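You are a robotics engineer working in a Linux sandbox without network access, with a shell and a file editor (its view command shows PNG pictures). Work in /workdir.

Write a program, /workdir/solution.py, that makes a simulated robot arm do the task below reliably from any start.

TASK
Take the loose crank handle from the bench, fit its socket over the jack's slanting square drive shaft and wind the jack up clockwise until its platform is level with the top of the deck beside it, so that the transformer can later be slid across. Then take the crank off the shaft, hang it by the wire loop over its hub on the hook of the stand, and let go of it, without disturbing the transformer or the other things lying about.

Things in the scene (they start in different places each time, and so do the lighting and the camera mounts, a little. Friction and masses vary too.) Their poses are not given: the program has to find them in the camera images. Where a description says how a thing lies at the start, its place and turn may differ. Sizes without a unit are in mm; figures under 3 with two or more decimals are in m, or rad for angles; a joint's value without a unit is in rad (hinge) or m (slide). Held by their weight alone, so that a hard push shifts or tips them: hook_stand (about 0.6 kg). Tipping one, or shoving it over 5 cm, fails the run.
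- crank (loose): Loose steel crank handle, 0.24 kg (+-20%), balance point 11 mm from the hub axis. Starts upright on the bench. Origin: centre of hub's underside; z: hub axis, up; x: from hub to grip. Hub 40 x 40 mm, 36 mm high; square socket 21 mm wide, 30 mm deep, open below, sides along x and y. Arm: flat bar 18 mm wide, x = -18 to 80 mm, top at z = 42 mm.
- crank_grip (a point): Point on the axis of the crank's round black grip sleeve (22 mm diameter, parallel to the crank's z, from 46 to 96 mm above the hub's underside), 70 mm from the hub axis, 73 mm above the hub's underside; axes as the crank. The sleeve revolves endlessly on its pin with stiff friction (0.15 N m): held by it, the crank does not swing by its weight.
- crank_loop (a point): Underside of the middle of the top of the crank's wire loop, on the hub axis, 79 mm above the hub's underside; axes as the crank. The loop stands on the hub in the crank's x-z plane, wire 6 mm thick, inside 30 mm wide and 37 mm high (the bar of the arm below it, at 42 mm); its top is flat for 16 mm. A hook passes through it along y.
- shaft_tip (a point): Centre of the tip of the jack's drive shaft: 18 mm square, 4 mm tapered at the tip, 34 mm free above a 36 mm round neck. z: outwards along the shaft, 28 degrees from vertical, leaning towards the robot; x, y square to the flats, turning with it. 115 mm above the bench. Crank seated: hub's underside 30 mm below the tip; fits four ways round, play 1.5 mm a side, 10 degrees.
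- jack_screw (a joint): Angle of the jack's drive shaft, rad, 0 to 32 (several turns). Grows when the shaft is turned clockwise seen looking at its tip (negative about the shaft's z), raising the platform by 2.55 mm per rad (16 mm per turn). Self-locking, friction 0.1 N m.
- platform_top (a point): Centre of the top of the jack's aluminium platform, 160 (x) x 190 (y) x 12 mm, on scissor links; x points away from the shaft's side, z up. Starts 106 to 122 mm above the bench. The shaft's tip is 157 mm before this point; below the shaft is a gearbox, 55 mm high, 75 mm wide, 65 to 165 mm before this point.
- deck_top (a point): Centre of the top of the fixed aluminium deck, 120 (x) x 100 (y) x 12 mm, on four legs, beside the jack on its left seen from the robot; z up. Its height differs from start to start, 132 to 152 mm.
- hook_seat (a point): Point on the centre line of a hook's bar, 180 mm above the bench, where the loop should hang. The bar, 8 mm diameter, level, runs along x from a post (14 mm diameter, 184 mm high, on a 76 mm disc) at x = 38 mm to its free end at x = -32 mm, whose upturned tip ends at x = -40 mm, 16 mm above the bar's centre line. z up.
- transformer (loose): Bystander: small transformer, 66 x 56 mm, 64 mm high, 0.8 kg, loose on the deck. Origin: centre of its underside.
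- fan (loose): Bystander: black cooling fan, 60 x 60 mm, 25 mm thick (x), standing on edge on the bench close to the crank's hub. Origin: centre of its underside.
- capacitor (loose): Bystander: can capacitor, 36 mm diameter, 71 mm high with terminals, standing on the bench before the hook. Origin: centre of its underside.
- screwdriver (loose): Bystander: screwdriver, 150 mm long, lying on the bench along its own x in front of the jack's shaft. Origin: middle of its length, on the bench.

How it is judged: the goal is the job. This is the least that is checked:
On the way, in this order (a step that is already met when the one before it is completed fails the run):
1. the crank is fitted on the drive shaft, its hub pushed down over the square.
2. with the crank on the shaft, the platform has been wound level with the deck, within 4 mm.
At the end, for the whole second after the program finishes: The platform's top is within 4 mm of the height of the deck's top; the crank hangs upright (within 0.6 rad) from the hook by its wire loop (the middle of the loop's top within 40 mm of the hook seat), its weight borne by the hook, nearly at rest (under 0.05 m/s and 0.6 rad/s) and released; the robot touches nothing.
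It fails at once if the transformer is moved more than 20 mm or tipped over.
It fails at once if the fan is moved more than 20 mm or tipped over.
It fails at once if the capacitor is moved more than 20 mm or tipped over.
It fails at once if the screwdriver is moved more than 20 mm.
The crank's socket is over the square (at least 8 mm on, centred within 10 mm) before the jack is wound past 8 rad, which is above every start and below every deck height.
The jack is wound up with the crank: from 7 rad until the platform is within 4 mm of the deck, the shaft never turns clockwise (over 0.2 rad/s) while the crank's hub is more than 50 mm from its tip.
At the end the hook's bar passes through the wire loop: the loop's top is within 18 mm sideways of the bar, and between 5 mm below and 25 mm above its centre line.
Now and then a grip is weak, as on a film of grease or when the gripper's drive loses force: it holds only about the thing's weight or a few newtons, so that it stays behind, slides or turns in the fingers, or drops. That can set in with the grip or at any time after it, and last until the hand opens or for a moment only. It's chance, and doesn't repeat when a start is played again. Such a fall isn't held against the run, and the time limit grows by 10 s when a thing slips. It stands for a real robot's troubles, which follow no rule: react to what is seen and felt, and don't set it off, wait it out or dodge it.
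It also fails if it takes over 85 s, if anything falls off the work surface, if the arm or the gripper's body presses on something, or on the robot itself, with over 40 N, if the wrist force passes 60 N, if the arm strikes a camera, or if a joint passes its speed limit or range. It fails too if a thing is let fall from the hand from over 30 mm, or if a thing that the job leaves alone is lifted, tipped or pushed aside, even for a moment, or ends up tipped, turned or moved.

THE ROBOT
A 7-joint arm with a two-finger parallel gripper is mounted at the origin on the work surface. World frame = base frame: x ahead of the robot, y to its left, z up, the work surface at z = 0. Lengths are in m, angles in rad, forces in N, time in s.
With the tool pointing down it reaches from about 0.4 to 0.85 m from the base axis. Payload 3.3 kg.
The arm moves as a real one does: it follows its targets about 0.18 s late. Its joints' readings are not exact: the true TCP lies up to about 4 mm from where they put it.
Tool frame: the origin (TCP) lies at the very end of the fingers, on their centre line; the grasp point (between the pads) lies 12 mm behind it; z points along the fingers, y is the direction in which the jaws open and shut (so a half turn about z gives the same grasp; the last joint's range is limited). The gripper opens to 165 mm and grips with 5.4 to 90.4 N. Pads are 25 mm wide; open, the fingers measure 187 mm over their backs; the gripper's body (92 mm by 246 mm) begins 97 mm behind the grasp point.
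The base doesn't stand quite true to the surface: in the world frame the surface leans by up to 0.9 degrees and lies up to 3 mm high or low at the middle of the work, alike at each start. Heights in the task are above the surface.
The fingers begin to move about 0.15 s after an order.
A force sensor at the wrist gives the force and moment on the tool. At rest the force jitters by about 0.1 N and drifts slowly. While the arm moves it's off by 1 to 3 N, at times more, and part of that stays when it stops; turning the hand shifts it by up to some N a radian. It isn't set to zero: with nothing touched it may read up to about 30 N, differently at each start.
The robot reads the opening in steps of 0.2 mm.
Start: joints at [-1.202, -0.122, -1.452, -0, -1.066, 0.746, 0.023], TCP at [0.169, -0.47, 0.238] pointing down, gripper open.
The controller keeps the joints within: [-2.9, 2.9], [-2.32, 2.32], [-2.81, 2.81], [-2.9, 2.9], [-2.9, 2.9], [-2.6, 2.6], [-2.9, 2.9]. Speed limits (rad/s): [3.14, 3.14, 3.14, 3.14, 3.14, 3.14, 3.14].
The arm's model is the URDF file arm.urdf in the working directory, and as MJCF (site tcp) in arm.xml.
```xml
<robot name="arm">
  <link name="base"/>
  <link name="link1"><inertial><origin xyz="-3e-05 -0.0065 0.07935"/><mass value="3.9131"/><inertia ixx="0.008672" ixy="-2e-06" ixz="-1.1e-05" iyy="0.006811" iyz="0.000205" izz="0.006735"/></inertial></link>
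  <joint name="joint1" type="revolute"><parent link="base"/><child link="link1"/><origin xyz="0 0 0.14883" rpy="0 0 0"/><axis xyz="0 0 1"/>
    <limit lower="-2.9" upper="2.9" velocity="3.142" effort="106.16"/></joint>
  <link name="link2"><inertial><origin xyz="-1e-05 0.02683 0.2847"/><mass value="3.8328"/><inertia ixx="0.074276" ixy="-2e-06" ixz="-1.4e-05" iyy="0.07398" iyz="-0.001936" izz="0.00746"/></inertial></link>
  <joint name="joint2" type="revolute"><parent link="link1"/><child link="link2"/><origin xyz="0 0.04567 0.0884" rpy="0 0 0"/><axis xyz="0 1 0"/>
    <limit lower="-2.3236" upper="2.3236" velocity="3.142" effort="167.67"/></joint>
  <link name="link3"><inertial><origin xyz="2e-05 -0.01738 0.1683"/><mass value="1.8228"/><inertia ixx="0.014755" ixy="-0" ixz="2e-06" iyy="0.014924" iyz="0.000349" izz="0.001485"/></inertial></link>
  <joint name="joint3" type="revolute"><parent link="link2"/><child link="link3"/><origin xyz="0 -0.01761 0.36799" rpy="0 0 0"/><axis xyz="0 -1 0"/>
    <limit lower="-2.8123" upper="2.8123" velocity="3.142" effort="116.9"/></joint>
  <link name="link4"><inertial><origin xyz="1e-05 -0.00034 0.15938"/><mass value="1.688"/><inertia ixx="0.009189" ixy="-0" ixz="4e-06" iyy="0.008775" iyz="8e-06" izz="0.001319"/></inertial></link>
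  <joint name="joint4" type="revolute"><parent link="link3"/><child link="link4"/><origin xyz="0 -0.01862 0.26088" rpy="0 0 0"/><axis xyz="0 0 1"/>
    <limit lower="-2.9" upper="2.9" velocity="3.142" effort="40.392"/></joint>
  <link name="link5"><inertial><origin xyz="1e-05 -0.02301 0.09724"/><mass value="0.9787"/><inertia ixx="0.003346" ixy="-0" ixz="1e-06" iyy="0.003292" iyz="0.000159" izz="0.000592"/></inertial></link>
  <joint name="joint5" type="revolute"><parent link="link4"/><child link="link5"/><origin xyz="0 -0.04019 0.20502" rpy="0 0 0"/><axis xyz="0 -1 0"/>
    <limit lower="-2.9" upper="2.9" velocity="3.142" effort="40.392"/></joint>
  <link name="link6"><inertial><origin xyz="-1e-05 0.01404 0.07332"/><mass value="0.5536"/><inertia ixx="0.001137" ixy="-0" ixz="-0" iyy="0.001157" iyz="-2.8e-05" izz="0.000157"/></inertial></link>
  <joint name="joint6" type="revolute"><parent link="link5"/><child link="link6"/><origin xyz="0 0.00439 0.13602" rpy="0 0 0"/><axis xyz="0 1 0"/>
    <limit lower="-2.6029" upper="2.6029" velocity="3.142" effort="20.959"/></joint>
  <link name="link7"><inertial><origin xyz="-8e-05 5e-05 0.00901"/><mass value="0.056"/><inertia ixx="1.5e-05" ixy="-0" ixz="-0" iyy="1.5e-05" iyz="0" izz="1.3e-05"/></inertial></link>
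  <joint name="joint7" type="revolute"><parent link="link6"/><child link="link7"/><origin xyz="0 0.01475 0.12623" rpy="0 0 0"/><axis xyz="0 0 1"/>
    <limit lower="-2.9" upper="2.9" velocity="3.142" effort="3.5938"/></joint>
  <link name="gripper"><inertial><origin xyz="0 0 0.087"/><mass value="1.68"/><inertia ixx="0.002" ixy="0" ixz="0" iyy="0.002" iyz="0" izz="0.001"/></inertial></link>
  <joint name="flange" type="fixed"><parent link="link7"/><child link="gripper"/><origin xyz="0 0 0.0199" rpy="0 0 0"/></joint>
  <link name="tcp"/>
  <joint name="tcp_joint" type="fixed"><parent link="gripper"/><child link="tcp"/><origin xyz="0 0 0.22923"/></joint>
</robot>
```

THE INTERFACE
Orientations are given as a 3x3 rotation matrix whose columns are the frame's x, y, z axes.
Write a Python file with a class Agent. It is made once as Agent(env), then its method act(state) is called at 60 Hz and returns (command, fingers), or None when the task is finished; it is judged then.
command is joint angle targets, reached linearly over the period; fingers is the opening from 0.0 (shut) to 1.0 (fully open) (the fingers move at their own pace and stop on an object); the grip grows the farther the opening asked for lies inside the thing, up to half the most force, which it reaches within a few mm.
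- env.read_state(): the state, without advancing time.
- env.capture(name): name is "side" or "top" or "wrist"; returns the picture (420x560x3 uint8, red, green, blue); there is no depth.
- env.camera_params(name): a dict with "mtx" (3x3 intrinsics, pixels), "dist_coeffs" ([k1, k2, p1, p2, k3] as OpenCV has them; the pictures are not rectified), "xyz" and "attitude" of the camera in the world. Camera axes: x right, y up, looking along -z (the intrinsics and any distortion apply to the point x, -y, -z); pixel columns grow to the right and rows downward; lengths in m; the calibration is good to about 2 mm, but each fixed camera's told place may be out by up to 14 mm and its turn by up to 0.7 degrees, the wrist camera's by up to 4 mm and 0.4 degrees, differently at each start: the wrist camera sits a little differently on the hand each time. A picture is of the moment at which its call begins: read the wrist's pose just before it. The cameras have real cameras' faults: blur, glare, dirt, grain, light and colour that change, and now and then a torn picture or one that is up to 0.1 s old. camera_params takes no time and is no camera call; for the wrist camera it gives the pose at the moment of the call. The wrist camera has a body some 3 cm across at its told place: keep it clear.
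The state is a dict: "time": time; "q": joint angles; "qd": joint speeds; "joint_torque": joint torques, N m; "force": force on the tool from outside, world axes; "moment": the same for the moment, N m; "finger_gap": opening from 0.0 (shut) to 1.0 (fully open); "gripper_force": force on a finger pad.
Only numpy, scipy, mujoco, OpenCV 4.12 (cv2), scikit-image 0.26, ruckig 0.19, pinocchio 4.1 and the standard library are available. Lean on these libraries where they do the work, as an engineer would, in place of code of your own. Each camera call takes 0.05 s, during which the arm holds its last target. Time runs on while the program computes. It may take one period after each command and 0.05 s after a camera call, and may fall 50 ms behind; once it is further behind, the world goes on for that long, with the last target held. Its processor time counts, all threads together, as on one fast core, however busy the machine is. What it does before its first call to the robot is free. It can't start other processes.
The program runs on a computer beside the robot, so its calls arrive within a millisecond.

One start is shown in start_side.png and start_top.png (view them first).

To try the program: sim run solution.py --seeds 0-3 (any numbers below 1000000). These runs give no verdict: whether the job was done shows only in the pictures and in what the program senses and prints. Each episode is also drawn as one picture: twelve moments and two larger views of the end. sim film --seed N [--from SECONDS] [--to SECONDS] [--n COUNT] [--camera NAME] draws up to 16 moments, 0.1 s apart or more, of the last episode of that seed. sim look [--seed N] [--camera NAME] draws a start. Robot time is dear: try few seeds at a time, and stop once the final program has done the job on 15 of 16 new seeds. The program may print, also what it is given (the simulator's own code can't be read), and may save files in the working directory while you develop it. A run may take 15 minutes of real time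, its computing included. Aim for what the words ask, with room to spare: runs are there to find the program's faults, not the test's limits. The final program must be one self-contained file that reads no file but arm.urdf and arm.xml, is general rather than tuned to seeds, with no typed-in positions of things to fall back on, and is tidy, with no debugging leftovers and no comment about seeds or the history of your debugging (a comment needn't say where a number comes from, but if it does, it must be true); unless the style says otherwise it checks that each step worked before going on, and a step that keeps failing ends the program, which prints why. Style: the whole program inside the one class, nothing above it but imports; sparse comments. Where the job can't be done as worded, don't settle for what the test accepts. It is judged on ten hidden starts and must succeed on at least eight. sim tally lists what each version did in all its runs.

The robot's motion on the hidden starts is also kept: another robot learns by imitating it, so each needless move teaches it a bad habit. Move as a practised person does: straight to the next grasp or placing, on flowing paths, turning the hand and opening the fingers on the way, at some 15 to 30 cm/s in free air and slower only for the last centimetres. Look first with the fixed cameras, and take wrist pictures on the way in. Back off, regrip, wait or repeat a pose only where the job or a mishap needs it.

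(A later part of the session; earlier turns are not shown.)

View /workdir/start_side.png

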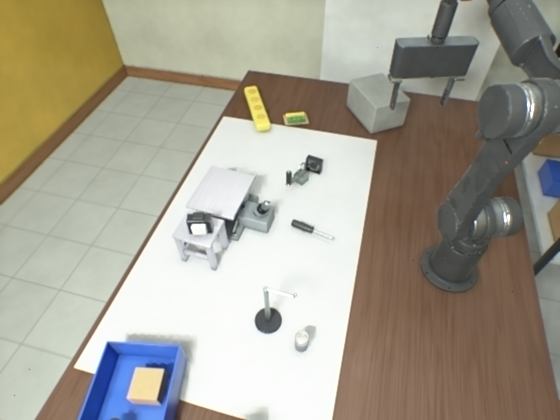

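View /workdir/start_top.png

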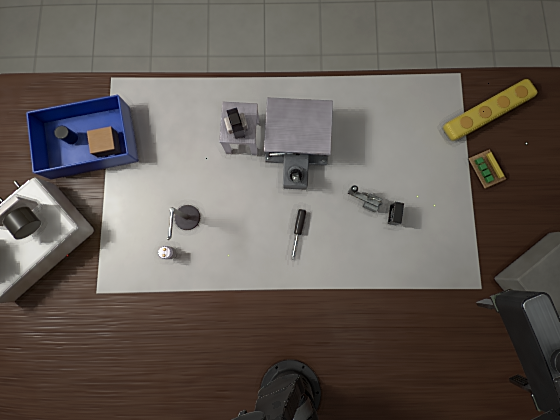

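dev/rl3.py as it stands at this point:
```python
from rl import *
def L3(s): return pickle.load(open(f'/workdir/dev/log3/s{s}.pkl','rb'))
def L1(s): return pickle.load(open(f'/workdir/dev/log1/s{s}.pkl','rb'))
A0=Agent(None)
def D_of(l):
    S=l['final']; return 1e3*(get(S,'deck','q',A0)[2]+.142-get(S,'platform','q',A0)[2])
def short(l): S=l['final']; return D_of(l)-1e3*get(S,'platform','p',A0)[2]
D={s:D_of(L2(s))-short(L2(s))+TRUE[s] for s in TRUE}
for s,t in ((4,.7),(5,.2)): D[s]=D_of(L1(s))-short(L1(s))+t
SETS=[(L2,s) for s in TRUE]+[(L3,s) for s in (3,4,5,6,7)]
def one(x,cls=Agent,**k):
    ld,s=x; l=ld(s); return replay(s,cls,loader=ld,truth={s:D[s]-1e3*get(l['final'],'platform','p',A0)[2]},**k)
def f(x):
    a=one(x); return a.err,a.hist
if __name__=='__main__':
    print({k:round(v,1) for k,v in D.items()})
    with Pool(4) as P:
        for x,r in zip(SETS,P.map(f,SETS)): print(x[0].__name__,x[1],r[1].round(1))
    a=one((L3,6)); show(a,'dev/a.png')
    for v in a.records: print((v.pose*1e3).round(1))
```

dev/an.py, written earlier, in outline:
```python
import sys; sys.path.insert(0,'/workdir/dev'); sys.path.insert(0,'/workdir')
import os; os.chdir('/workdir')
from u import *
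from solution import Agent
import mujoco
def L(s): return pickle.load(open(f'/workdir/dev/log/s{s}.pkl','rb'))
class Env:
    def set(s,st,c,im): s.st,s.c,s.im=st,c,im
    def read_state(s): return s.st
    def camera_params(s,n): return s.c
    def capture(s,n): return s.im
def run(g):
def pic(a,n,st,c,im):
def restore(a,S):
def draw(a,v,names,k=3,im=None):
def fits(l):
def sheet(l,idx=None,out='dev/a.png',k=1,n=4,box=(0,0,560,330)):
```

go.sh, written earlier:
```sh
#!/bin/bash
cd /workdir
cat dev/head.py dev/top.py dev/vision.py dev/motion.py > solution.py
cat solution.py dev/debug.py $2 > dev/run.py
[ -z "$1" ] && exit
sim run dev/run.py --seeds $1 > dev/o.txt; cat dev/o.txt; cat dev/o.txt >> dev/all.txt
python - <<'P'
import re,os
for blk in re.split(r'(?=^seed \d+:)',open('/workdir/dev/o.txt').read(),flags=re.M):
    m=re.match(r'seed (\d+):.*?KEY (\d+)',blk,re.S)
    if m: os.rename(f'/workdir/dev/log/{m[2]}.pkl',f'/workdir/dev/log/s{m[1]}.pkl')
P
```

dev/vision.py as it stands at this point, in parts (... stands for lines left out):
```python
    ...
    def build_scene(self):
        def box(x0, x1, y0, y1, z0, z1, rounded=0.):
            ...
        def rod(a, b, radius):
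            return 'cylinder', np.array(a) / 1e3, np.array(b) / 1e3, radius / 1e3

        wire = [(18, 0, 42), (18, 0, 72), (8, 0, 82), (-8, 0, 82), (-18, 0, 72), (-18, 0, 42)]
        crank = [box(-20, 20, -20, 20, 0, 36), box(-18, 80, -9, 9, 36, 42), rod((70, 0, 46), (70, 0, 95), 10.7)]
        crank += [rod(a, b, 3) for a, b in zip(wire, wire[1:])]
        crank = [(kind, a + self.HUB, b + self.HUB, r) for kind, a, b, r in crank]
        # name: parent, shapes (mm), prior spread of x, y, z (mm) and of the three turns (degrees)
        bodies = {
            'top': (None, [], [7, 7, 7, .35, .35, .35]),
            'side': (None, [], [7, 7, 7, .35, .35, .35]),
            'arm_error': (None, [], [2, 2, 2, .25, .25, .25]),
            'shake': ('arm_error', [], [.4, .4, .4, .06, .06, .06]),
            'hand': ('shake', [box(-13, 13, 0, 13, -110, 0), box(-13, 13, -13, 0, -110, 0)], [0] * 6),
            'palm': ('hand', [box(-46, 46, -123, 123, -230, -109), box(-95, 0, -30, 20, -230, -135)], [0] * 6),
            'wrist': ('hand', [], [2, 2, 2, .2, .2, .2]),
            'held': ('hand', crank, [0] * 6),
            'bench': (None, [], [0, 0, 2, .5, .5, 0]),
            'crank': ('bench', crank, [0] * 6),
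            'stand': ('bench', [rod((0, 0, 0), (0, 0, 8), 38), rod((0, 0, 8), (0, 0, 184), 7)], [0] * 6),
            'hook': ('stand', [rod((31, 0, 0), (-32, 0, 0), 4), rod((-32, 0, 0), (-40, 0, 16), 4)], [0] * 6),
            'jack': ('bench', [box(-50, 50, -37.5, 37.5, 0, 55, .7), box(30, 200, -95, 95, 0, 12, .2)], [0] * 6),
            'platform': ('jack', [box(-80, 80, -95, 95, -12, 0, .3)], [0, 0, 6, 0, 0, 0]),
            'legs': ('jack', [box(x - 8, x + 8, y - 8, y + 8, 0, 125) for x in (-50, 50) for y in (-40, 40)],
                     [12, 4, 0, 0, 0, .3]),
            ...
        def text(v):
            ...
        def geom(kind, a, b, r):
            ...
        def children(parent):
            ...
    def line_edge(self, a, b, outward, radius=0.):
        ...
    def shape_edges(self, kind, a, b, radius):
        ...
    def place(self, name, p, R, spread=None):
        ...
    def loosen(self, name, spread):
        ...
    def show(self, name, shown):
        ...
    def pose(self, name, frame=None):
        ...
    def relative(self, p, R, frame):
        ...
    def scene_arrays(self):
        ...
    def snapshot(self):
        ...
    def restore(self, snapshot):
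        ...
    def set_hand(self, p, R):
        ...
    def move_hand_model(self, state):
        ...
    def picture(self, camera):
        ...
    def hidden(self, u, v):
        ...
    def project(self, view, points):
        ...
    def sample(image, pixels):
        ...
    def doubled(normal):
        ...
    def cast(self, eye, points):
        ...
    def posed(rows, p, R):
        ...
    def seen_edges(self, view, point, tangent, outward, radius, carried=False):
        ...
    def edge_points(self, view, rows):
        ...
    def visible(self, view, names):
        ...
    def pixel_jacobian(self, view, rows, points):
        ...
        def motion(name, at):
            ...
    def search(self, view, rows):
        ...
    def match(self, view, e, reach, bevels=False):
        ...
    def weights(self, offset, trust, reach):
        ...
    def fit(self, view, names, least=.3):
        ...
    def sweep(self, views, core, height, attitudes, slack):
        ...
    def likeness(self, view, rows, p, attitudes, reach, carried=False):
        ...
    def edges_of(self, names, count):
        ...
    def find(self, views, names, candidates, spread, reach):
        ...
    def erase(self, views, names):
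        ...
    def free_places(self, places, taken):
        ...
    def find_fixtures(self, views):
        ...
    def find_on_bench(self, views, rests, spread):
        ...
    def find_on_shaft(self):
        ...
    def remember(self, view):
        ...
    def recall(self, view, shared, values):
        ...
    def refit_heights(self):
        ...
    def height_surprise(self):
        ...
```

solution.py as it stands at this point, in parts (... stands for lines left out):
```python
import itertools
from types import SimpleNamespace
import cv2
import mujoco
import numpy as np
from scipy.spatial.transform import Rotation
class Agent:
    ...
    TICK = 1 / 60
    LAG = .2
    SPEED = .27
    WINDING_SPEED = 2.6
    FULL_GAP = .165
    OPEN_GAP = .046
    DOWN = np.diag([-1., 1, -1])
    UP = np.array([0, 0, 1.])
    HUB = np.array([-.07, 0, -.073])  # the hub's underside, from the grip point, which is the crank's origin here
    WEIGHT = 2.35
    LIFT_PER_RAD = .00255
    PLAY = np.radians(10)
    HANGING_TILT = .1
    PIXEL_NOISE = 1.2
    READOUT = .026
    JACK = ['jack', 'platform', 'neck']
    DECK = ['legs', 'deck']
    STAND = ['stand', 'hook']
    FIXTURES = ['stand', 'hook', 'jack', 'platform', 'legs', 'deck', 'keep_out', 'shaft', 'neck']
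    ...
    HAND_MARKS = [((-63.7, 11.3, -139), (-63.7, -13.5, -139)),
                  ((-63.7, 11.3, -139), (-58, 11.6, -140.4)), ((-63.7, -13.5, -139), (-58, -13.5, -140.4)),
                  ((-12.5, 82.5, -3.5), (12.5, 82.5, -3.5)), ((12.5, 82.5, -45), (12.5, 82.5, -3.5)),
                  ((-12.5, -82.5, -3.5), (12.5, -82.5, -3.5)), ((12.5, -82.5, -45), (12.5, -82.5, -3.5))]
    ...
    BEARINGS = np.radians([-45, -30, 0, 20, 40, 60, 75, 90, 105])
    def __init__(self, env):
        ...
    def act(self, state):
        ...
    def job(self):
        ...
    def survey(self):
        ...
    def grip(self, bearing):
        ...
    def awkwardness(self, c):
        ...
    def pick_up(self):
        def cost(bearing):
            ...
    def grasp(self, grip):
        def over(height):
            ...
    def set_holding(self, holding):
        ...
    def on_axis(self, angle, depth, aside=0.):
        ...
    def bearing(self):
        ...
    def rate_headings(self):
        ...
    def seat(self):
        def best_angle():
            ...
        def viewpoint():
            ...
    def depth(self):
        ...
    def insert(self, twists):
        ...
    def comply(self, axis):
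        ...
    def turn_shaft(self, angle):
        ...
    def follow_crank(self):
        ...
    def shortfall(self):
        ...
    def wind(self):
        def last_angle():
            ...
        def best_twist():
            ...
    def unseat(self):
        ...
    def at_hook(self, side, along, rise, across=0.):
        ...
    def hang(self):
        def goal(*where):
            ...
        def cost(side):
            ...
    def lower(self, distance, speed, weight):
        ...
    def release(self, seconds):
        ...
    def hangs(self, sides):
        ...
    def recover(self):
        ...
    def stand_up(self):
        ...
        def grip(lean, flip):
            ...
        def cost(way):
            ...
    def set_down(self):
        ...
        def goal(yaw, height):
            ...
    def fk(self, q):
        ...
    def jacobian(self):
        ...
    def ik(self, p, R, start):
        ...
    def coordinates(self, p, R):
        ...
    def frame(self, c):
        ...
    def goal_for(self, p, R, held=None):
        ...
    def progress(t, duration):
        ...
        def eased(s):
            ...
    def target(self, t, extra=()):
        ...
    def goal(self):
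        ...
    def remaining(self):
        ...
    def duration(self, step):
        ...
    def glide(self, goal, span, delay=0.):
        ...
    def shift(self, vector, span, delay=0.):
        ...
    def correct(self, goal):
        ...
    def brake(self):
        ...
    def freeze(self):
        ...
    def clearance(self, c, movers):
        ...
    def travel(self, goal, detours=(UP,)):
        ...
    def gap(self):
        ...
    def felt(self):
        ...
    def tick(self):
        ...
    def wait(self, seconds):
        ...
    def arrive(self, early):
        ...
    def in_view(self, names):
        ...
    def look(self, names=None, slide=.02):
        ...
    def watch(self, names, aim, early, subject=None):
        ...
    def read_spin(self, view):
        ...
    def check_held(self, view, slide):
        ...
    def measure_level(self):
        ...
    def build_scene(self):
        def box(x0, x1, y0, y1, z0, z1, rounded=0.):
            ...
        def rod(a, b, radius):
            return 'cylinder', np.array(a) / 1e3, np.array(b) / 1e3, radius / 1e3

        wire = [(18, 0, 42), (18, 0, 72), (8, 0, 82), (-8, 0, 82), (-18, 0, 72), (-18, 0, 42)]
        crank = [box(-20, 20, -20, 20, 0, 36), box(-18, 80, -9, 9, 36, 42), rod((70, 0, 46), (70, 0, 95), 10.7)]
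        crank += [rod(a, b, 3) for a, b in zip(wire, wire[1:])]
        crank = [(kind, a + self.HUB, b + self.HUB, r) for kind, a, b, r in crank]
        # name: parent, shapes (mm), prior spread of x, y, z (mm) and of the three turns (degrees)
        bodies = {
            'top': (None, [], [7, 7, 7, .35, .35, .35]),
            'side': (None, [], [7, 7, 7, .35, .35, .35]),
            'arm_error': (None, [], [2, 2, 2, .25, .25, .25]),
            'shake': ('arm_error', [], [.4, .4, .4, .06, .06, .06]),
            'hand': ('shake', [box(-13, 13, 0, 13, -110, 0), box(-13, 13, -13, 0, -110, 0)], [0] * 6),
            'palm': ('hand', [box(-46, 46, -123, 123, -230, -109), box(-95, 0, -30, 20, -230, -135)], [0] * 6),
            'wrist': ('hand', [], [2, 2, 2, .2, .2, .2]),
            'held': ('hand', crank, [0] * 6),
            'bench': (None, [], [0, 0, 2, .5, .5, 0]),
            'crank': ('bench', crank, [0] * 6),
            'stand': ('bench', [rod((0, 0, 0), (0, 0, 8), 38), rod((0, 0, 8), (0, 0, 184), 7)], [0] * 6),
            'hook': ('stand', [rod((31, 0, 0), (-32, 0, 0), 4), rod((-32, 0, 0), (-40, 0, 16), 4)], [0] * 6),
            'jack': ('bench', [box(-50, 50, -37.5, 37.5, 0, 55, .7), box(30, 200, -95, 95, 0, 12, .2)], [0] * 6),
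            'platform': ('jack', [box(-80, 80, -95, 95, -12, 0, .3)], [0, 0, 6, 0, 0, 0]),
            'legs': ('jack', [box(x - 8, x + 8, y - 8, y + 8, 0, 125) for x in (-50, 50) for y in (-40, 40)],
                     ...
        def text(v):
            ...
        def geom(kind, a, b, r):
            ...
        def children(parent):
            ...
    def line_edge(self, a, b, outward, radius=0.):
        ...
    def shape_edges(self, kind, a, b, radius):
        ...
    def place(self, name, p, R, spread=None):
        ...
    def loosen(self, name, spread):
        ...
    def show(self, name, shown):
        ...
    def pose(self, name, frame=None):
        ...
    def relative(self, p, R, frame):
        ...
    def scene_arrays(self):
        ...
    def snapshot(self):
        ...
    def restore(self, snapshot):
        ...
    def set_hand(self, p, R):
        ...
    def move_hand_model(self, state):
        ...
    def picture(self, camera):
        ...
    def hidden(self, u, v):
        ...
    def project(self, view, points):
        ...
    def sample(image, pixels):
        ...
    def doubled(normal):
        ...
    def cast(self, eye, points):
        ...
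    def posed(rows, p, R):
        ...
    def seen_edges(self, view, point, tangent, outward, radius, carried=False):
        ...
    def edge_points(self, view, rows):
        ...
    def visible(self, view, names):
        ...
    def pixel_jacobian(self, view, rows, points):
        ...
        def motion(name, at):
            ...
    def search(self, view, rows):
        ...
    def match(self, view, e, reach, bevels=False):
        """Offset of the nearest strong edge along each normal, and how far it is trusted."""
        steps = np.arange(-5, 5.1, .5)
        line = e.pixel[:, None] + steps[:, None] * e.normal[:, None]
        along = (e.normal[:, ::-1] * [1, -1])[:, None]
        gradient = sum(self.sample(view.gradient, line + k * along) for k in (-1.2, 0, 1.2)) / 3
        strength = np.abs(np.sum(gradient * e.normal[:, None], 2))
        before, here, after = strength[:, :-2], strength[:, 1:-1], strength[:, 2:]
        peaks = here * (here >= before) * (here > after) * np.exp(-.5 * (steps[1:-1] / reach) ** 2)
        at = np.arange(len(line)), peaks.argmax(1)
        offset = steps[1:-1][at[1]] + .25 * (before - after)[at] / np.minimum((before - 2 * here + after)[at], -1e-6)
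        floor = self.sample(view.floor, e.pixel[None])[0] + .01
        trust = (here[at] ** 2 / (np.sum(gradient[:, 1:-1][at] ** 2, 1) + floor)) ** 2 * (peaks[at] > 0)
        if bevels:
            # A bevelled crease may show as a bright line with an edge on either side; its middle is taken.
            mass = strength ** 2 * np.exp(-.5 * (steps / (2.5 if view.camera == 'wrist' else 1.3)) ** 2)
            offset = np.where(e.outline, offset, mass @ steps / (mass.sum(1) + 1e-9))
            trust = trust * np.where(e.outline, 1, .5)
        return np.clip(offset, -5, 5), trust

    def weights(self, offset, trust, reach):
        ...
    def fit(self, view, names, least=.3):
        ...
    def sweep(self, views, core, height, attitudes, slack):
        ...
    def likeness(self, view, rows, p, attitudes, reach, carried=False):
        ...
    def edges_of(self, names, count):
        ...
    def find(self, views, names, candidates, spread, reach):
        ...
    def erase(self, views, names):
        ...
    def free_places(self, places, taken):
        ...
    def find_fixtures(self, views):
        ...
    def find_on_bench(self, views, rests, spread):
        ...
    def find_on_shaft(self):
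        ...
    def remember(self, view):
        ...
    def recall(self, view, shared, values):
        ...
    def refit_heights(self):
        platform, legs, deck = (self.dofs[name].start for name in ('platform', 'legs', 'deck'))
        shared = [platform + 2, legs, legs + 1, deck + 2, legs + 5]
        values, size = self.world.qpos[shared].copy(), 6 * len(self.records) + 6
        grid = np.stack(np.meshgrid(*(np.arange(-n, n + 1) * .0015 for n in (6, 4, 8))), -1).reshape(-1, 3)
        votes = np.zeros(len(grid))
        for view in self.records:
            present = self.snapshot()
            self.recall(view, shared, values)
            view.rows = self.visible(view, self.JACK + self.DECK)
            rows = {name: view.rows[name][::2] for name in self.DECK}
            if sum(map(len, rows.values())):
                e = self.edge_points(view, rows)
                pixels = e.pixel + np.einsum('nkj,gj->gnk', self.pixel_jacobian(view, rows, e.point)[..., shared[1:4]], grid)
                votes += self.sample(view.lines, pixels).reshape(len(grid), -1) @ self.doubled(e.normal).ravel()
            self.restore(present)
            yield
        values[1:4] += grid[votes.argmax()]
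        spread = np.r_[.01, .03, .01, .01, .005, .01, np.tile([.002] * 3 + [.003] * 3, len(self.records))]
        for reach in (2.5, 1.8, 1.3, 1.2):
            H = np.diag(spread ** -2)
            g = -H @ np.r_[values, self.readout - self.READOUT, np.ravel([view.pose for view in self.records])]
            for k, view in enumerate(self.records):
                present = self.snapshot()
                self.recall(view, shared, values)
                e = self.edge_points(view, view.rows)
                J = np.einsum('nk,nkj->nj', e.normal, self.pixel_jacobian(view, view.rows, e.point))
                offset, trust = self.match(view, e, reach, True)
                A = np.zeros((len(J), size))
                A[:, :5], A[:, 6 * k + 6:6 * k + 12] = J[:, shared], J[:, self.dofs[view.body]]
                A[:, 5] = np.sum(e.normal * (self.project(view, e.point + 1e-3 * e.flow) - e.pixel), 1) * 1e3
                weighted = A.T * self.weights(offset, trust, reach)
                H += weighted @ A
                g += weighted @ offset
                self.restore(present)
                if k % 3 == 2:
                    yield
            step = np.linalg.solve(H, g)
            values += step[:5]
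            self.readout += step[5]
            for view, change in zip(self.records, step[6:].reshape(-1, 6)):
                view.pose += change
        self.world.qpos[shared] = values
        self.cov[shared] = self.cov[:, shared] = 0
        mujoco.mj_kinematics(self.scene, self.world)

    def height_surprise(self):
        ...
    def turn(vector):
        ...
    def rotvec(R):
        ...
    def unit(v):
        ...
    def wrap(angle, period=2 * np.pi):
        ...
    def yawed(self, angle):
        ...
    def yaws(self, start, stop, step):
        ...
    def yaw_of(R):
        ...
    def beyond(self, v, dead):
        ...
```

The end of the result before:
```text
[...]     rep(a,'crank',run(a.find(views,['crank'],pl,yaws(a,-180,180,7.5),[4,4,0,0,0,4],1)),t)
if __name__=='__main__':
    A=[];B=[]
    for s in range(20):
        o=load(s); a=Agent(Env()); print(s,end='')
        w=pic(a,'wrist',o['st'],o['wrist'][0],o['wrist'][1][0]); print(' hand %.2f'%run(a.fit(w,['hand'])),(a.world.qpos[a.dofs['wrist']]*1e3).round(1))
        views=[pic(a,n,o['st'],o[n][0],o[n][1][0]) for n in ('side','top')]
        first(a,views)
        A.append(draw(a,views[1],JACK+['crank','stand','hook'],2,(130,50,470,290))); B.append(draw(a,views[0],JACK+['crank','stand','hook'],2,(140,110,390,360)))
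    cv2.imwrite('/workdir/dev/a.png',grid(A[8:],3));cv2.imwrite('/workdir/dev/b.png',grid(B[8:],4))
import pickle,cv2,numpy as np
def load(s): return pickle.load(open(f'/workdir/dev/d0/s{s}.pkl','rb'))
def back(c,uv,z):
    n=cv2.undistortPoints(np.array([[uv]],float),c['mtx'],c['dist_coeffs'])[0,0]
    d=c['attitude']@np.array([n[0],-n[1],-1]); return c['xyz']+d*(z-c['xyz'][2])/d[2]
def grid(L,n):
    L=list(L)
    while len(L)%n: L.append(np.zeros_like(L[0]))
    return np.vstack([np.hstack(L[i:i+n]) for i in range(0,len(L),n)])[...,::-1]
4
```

```bash
cd /workdir/dev && cat > var.py <<'E'
from rl3 import *
import solution
SRC=open('/workdir/solution.py').read()
def make(subs):
    s=SRC
    for a,b in subs:
        assert a in s,a
        s=s.replace(a,b)
    g={}; exec(s,g); return g['Agent']
LEG=lambda w:("box(x - 8, x + 8, y - 8, y + 8, 0, 125)",f"box(x - {w}, x + {w}, y - {w}, y + {w}, 0, 125)")
V={
 'base':([],0),
 'seat':([],1),
 'iter':([("for reach in (2.5, 1.8, 1.3, 1.2):\n            H","for reach in (3, 2.5, 2, 1.6, 1.3, 1.2, 1.2):\n            H")],0),
 'wide':([("2.5 if view.camera == 'wrist' else 1.3","4 if view.camera == 'wrist' else 1.3")],0),
 'wide+iter':([("2.5 if view.camera == 'wrist' else 1.3","4 if view.camera == 'wrist' else 1.3"),("for reach in (2.5, 1.8, 1.3, 1.2):\n            H","for reach in (3, 2.5, 2, 1.6, 1.3, 1.2, 1.2):\n            H")],0),
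 'leg8.3':([LEG(8.3)],0),
 'leg8.3 seat':([LEG(8.3)],1),
}
def g(x):
    k,st=x; subs,seat=V[k]; a=one(st,make(subs),seatviews=seat); return a.err,a.hist
if __name__=='__main__':
  with Pool(4) as P:
    for k in (sys.argv[1:] or V):
        r=P.map(g,[(k,x) for x in SETS]); e=np.array([x[0] for x in r])
        print('%-14s'%k,e.round(1),'mean %.2f sd %.2f'%(e.mean(),e.std()),'first',np.round([x[1][1] for x in r]),'n',[len(x[1])-1 for x in r])
E
time OPENBLAS_NUM_THREADS=1 python var.py
```

```text
base           [ 1.1  0.5  1.2  1.6 -0.5  0.2  0.8  0.8  0.2 -0.7  1.5  1.1  0.1  2.8  0.3] mean 0.73 sd 0.85 first [ 2.  0.  3. 12.  3. -1.  0.  0.  3.  0.  3.  3. -1. 11. -0.] n [5, 3, 7, 5, 7, 7, 6, 7, 4, 7, 7, 7, 7, 6, 7]
seat           [ 0.4 -0.3  1.5  1.6 -0.5 -0.1  0.4  0.6 -0.  -0.8  1.8  0.8 -0.   2.  -0.1] mean 0.50 sd 0.84 first [-0. -0.  2.  3. -0. -1. -1.  0.  0.  1.  4.  0. -1.  9. -0.] n [5, 3, 7, 5, 7, 7, 6, 7, 4, 7, 7, 7, 7, 6, 7]
iter           [ 1.1  0.8  1.1  1.6 -0.3  0.1  0.8  0.8  0.2 -0.6  1.5  1.   0.1  2.7  0.5] mean 0.75 sd 0.79 first [ 2. -0.  3. 11.  2. -1.  0.  0.  3.  0.  3.  2. -1. 11. -0.] n [5, 3, 7, 5, 7, 7, 6, 7, 4, 7, 7, 7, 7, 6, 7]
wide           [ 1.   0.5  1.1  1.5 -0.6  0.2  0.8  0.8  0.2  0.2  1.5  1.1  0.1  2.5  0.4] mean 0.74 sd 0.71 first [ 2.  0.  3. 12.  3. -1.  0.  0.  3.  0.  3.  3. -1. 11. -0.] n [5, 3, 7, 5, 7, 7, 6, 7, 4, 7, 7, 7, 7, 6, 7]
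wide+iter      [ 1.   0.7  1.1  1.4 -0.4  0.1  0.8  0.7  0.1 -0.6  1.5  1.   0.1  2.3  0.5] mean 0.69 sd 0.72 first [ 2. -0.  3. 11.  2. -1.  0.  0.  3.  0.  3.  2. -1. 11. -0.] n [5, 3, 7, 5, 7, 7, 6, 7, 4, 7, 7, 7, 7, 6, 7]
leg8.3         [ 0.7 -0.   0.6  0.8 -0.9 -0.2 -0.   0.2 -0.3 -0.   0.8  0.4 -0.3  2.1 -0.2] mean 0.25 sd 0.68 first [ 2.  6.  3. 11.  4. -1. -1. -0.  3.  0.  2.  3. -1. 11.  3.] n [5, 3, 7, 5, 7, 7, 6, 7, 4, 7, 7, 7, 7, 6, 7]
leg8.3 seat    [ 0.2 -0.8  0.7  0.3 -0.9 -0.5 -0.3  0.1 -0.4 -0.2  1.   0.2 -0.3  1.6 -0.5] mean 0.00 sd 0.67 first [-0. -1.  2.  2.  3. -1. -2. -0.  2.  0.  3. -1. -1. 10. -1.] n [5, 3, 7, 5, 7, 7, 6, 7, 4, 7, 7, 7, 7, 6, 7]

real	1m24.163s
user	4m26.601s
sys	0m3.866s
```

```bash
cd /workdir/dev && cat >> var.py <<'E'
E
python - <<'E'
s=open('var.py').read()
s=s.replace("}\ndef g","""}
W=("2.5 if view.camera == 'wrist' else 1.3","4 if view.camera == 'wrist' else 1.3")
I=("for reach in (2.5, 1.8, 1.3, 1.2):\\n            H","for reach in (2.5, 2, 1.6, 1.3, 1.2):\\n            H")
V['a']=([LEG(8.3),W,I],0); V['b']=([LEG(8.3),W,I],1); V['c']=([LEG(8.3),W],0); V['d']=([LEG(8.3),W],1)
def g""")
open('var.py','w').write(s)
E
time OPENBLAS_NUM_THREADS=1 python var.py a b c d
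```

```text
a              [ 0.5  0.   0.6  0.3 -0.8 -0.3 -0.   0.2 -0.3 -0.2  0.8  0.4 -0.2  1.6 -0.4] mean 0.14 sd 0.56 first [ 1.  6.  3. 11.  3. -1. -0. -0.  3.  0.  2.  2. -1. 11.  2.] n [5, 3, 7, 5, 7, 7, 6, 7, 4, 7, 7, 7, 7, 6, 7]
b              [ 0.1 -0.7  0.6 -0.2 -0.9 -0.5 -0.3 -0.  -0.4 -0.4  1.   0.1 -0.4  1.  -0.5] mean -0.10 sd 0.56 first [-0. -1.  2.  2.  2. -1. -1. -0.  1.  0.  3. -1. -1.  9. -1.] n [5, 3, 7, 5, 7, 7, 6, 7, 4, 7, 7, 7, 7, 6, 7]
c              [ 0.6 -0.1  0.6  0.4 -1.  -0.2  0.   0.2 -0.3 -0.1  0.7  0.4 -0.2  1.7 -0.4] mean 0.16 sd 0.59 first [ 1.  6.  3. 11.  4. -2. -1. -0.  3.  0.  2.  2. -1. 11.  3.] n [5, 3, 7, 5, 7, 7, 6, 7, 4, 7, 7, 7, 7, 6, 7]
d              [ 0.1 -0.8  0.7 -0.1 -0.9 -0.5 -0.3 -0.  -0.4  0.1  1.   0.1 -0.3  1.1 -0.6] mean -0.05 sd 0.58 first [-0. -1.  2.  2.  3. -1. -1. -0.  2.  0.  3. -1. -1. 10. -1.] n [5, 3, 7, 5, 7, 7, 6, 7, 4, 7, 7, 7, 7, 6, 7]

real	0m51.076s
user	2m39.340s
sys	0m2.762s
```

```bash
cd /workdir/dev && python - <<'E'
s=open('vision.py').read()
for a,b in [("box(x - 8, x + 8, y - 8, y + 8, 0, 125) for x in (-50, 50) for y in (-40, 40)],\n                     [12, 4, 0, 0, 0, .3]),","box(x - 8.3, x + 8.3, y - 8.3, y + 8.3, 0, 125) for x in (-50, 50) for y in (-40, 40)],\n                     [12, 4, 0, 0, 0, .3]),"),
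("2.5 if view.camera == 'wrist' else 1.3","4 if view.camera == 'wrist' else 1.3"),
("for reach in (2.5, 1.8, 1.3, 1.2):\n            H","for reach in (2.5, 2, 1.6, 1.3, 1.2):\n            H")]:
    assert a in s; s=s.replace(a,b)
open('vision.py','w').write(s)
E
./go.sh; tail -n 50 all.txt | cut -c1-600; OPENBLAS_NUM_THREADS=1 python - <<'E'
from an import *
l=L(1); fits(l); n=[i for i,P in enumerate(l['pics'])]; print([(i,P[0],round(P[1]['time'],1)) for i,P in enumerate(l['pics'])])
sheet(l,idx=range(7,19),box=(0,0,560,420))
E
```

View /workdir/dev/a.png

```text
    Recovering: the grip has gone slack.
    KEY 50327 0.0:survey 0.5:survey/find_on_bench 0.6:pick_up/grasp 5.9:seat 10.0:seat/insert 11.8:seat 11.9:wind 14.1:recover 16.0:recover/find_on_shaft 16.1:pick_up/grasp 19.6:seat 19.7:wind 21.6:unseat 22.8:hang 26.0:hang/lower 26.5:hang 28.2:hang/hangs 28.6:
    deck [120.2 168.5 136.4] shortfall 0.2 bench [-1.2  2.8 -0.7]
    heights [(136.6, 7.2, 0.026), (136.6, 6.9, 0.027), (136.7, 7.0, 0.025), (136.6, 6.9, 0.024), (136.4, 6.7, 0.023)]
seed 3: ran (30.9 s, 0.07 s of it while the program computed)
  peaks (forces smoothed over 0.04 s; joint_speed as a share of its limit): {'wrist_N': 11.92, 'joint_speed': 0.58}
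  printed:
    INJECT unseat 15.85
    Recovering: the crank has slipped in the fingers.
    KEY 71284 0.0:survey 0.4:survey/find_on_bench 0.5:pick_up/grasp 4.1:seat 7.4:seat/insert 9.1:seat 9.2:wind 15.7:unseat 17.1:recover 19.6:recover/find_on_shaft 19.7:pick_up/grasp 22.2:unseat 23.4:hang 27.1:hang/lower 27.6:hang 29.4:hang/hangs 29.6:
    deck [ 98.2 165.9 142.8] shortfall 0.2 bench [-0.9  0.4  0.7]
    heights [(145.6, -6.4, 0.019), (144.5, -6.8, 0.019), (144.6, -6.9, 0.021), (143.1, -7.6, 0.022), (143.1, -7.5, 0.023), (142.9, -7.6, 0.027), (142.8, -7.6, 0.028)]
seed 4: ran (24.64 s, 0.06 s of it while the program computed)
  peaks (forces smoothed over 0.04 s; joint_speed as a share of its limit): {'wrist_N': 11.11, 'joint_speed': 0.28}
  printed:
    INJECT hang 17.69
    KEY 92346 0.0:survey 0.4:survey/find_on_bench 0.5:pick_up/grasp 4.2:seat 7.3:seat/insert 9.1:seat 9.2:wind 15.3:unseat 16.5:hang 20.5:hang/lower 21.4:hang 23.1:hang/hangs 23.3:
    deck [119.5 164.5 149.7] shortfall 0.1 bench [-2.   6.1  3. ]
    heights [(152.2, 3.1, 0.017), (150.8, 3.0, 0.019), (150.0, 2.7, 0.021), (150.5, 2.7, 0.022), (149.8, 2.4, 0.023), (149.7, 2.3, 0.022), (149.7, 2.3, 0.023)]
seed 5: ran (26.34 s, 0.06 s of it while the program computed)
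  peaks (forces smoothed over 0.04 s; joint_speed as a share of its limit): {'wrist_N': 10.96, 'joint_speed': 0.43}
  printed:
    INJECT seat 7.51
    KEY 06094 0.0:survey 0.4:survey/find_on_bench 0.5:pick_up/grasp 6.0:seat 9.5:seat/insert 11.3:seat 11.4:wind 17.6:unseat 18.9:hang 22.7:hang/lower 23.1:hang 24.8:hang/hangs 25.0:
    deck [ 97.3 165.5 141.2] shortfall 0.1 bench [-2.5  6.8 -0.3]
    heights [(141.0, -6.3, 0.026), (140.9, -6.3, 0.027), (141.1, -6.5, 0.022), (141.1, -6.8, 0.026), (141.1, -7.1, 0.029), (141.2, -7.4, 0.03), (141.2, -7.6, 0.028)]
seed 6: ran (27.46 s, 0.06 s of it while the program computed)
  peaks (forces smoothed over 0.04 s; joint_speed as a share of its limit): {'wrist_N': 9.74, 'joint_speed': 0.55}
  printed:
    INJECT hang 20.66
    KEY 42674 0.0:survey 0.4:survey/find_on_bench 0.6:pick_up/grasp 6.0:seat 9.4:seat/insert 11.6:seat 11.7:wind 18.4:unseat 19.7:hang 23.7:hang/lower 24.2:hang 25.9:hang/hangs 26.2:
    deck [133.5 167.7 145.7] shortfall 0.0 bench [-0.6 -0.2 -1.6]
    heights [(155.0, -5.0, 0.029), (158.9, -5.7, 0.029), (154.4, -5.5, 0.027), (146.5, -5.7, 0.024), (146.4, -5.6, 0.025), (145.7, -5.6, 0.028)]
seed 7: ran (43.05 s, 0.58 s of it while the program computed)
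  peaks (forces smoothed over 0.04 s; joint_speed as a share of its limit): {'wrist_N': 14.87, 'joint_speed': 0.48}
  printed:
    INJECT seat/insert 9.32
    Recovering: the crank has slipped in the fingers.
    KEY 12732 0.0:survey 0.4:survey/find_on_bench 0.5:pick_up/grasp 5.6:seat 9.0:seat/insert 11.8:seat 13.0:recover 13.4:recover/set_down 15.9:recover/set_down/lower 16.3:recover/set_down 16.8:recover 19.8:recover/find_on_bench 20.4:pick_up/grasp 23.5:seat 26.6:seat/insert 29.2:seat 29.3:wind 33.9:unseat 35.1:hang 39.2:hang/lower 39.7:hang 41.5:hang/hangs 41.7:
    deck [106.3 171.9 130.8] shortfall 0.3 bench [-0.8  2.6  3.6]
    heights [(130.8, -4.8, 0.026), (131.7, -5.4, 0.028), (131.2, -5.6, 0.03), (130.8, -5.8, 0.031), (130.9, -6.2, 0.031), (131.0, -6.2, 0.03), (130.8, -6.2, 0.03)]
seed 0 drawn, picture: /workdir/pics/film_49_0.png
seed 1 drawn, picture: /workdir/pics/film_49_1.png
seed 2 drawn, picture: /workdir/pics/film_49_2.png
seed 3 drawn, picture: /workdir/pics/film_49_3.png
seed 4 drawn, picture: /workdir/pics/film_49_4.png
seed 5 drawn, picture: /workdir/pics/film_49_5.png
seed 6 drawn, picture: /workdir/pics/film_49_6.png
seed 7 drawn, picture: /workdir/pics/film_49_7.png
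8 run
0.08 survey #0 hand 0.85 [ 184.  -548.7  445.6] yaw -160.2 
3.25 pick_up/grasp #3 crank 0.53 [589.2 137.   69.4] yaw -34.0 
3.67 pick_up/grasp #4 crank 0.64 [590.7 134.6  70.3] yaw -34.4 
4.22 pick_up/grasp #5 crank 0.60 [590.4 132.8  71.7] yaw -34.4 
5.88 seat #6 held 0.80 [  1.    0.4 -18.9] tilt [ 1.1 -1.4] b 21.9
7.28 seat #7 held 0.27 [  1.    0.4 -18.9] tilt [ 1.1 -1.4] b 21.9
7.32 seat #7 held 0.60 [ 1.   1.3 12.6] tilt [-1.5  1.9] b 18.1
10.27 recover/find_on_shaft #8 jack 0.70 [605.  -55.4 112.2] yaw 9.9 spin 0.0 votes 0.00
10.30 recover/find_on_shaft #8 crank 0.31 [ 599.6 -126.8  169.3] yaw -72.0 
10.38 recover/find_on_shaft #9 jack 0.72 [604.8 -55.3 112.6] yaw 10.0 spin 0.0 votes 0.00
10.42 recover/find_on_shaft #9 crank 0.34 [ 606.8 -125.4  155.5] yaw -71.9 
12.12 recover/find_on_bench #10 crank 0.29 [548.8 -61.9  88.1] yaw -41.8 
12.15 recover/find_on_bench #10 crank 0.39 [542.2 -74.3  15.6] yaw -149.4 
12.18 recover/find_on_bench #10 crank 0.44 [552.2 -74.   14.3] yaw -135.1 
12.22 recover/find_on_bench #10 crank 0.46 [500.5 -97.9  36.6] yaw 3.5 
13.13 pick_up/grasp #11 crank 0.31 [500.6 -96.6  36. ] yaw 3.0 
13.53 pick_up/grasp #12 crank 0.42 [500.4 -97.1  35.6] yaw 4.1 
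13.93 pick_up/grasp #13 crank 0.25 [500.5 -97.   35.6] yaw 4.1 
14.33 pick_up/grasp #14 crank 0.23 [500.5 -96.8  35.6] yaw 4.1 
14.93 pick_up/grasp #15 crank 0.36 [501.9 -95.8  34.3] yaw 5.1 
16.57 seat #16 held 0.23 [ -0.1   0.  -17.7] tilt [0. 0.] b 20.0
16.60 seat #16 held 0.50 [ 1.  -0.2 16.5] tilt [-33.6  -0.7] b 19.4
24.74 recover/find_on_bench #17 crank 0.63 [547.3 -78.2  13.3] yaw -149.1 
[(0, 'wrist', 0.0), (1, 'side', 0.1), (2, 'top', 0.1), (3, 'wrist', 3.2), (4, 'wrist', 3.6), (5, 'wrist', 4.1), (6, 'wrist', 5.8), (7, 'wrist', 7.2), (8, 'wrist', 10.2), (9, 'wrist', 10.3), (10, 'wrist', 11.7), (11, 'wrist', 13.1), (12, 'wrist', 13.4), (13, 'wrist', 13.8), (14, 'wrist', 14.2), (15, 'wrist', 14.8), (16, 'wrist', 16.5), (17, 'wrist', 24.2)]
```

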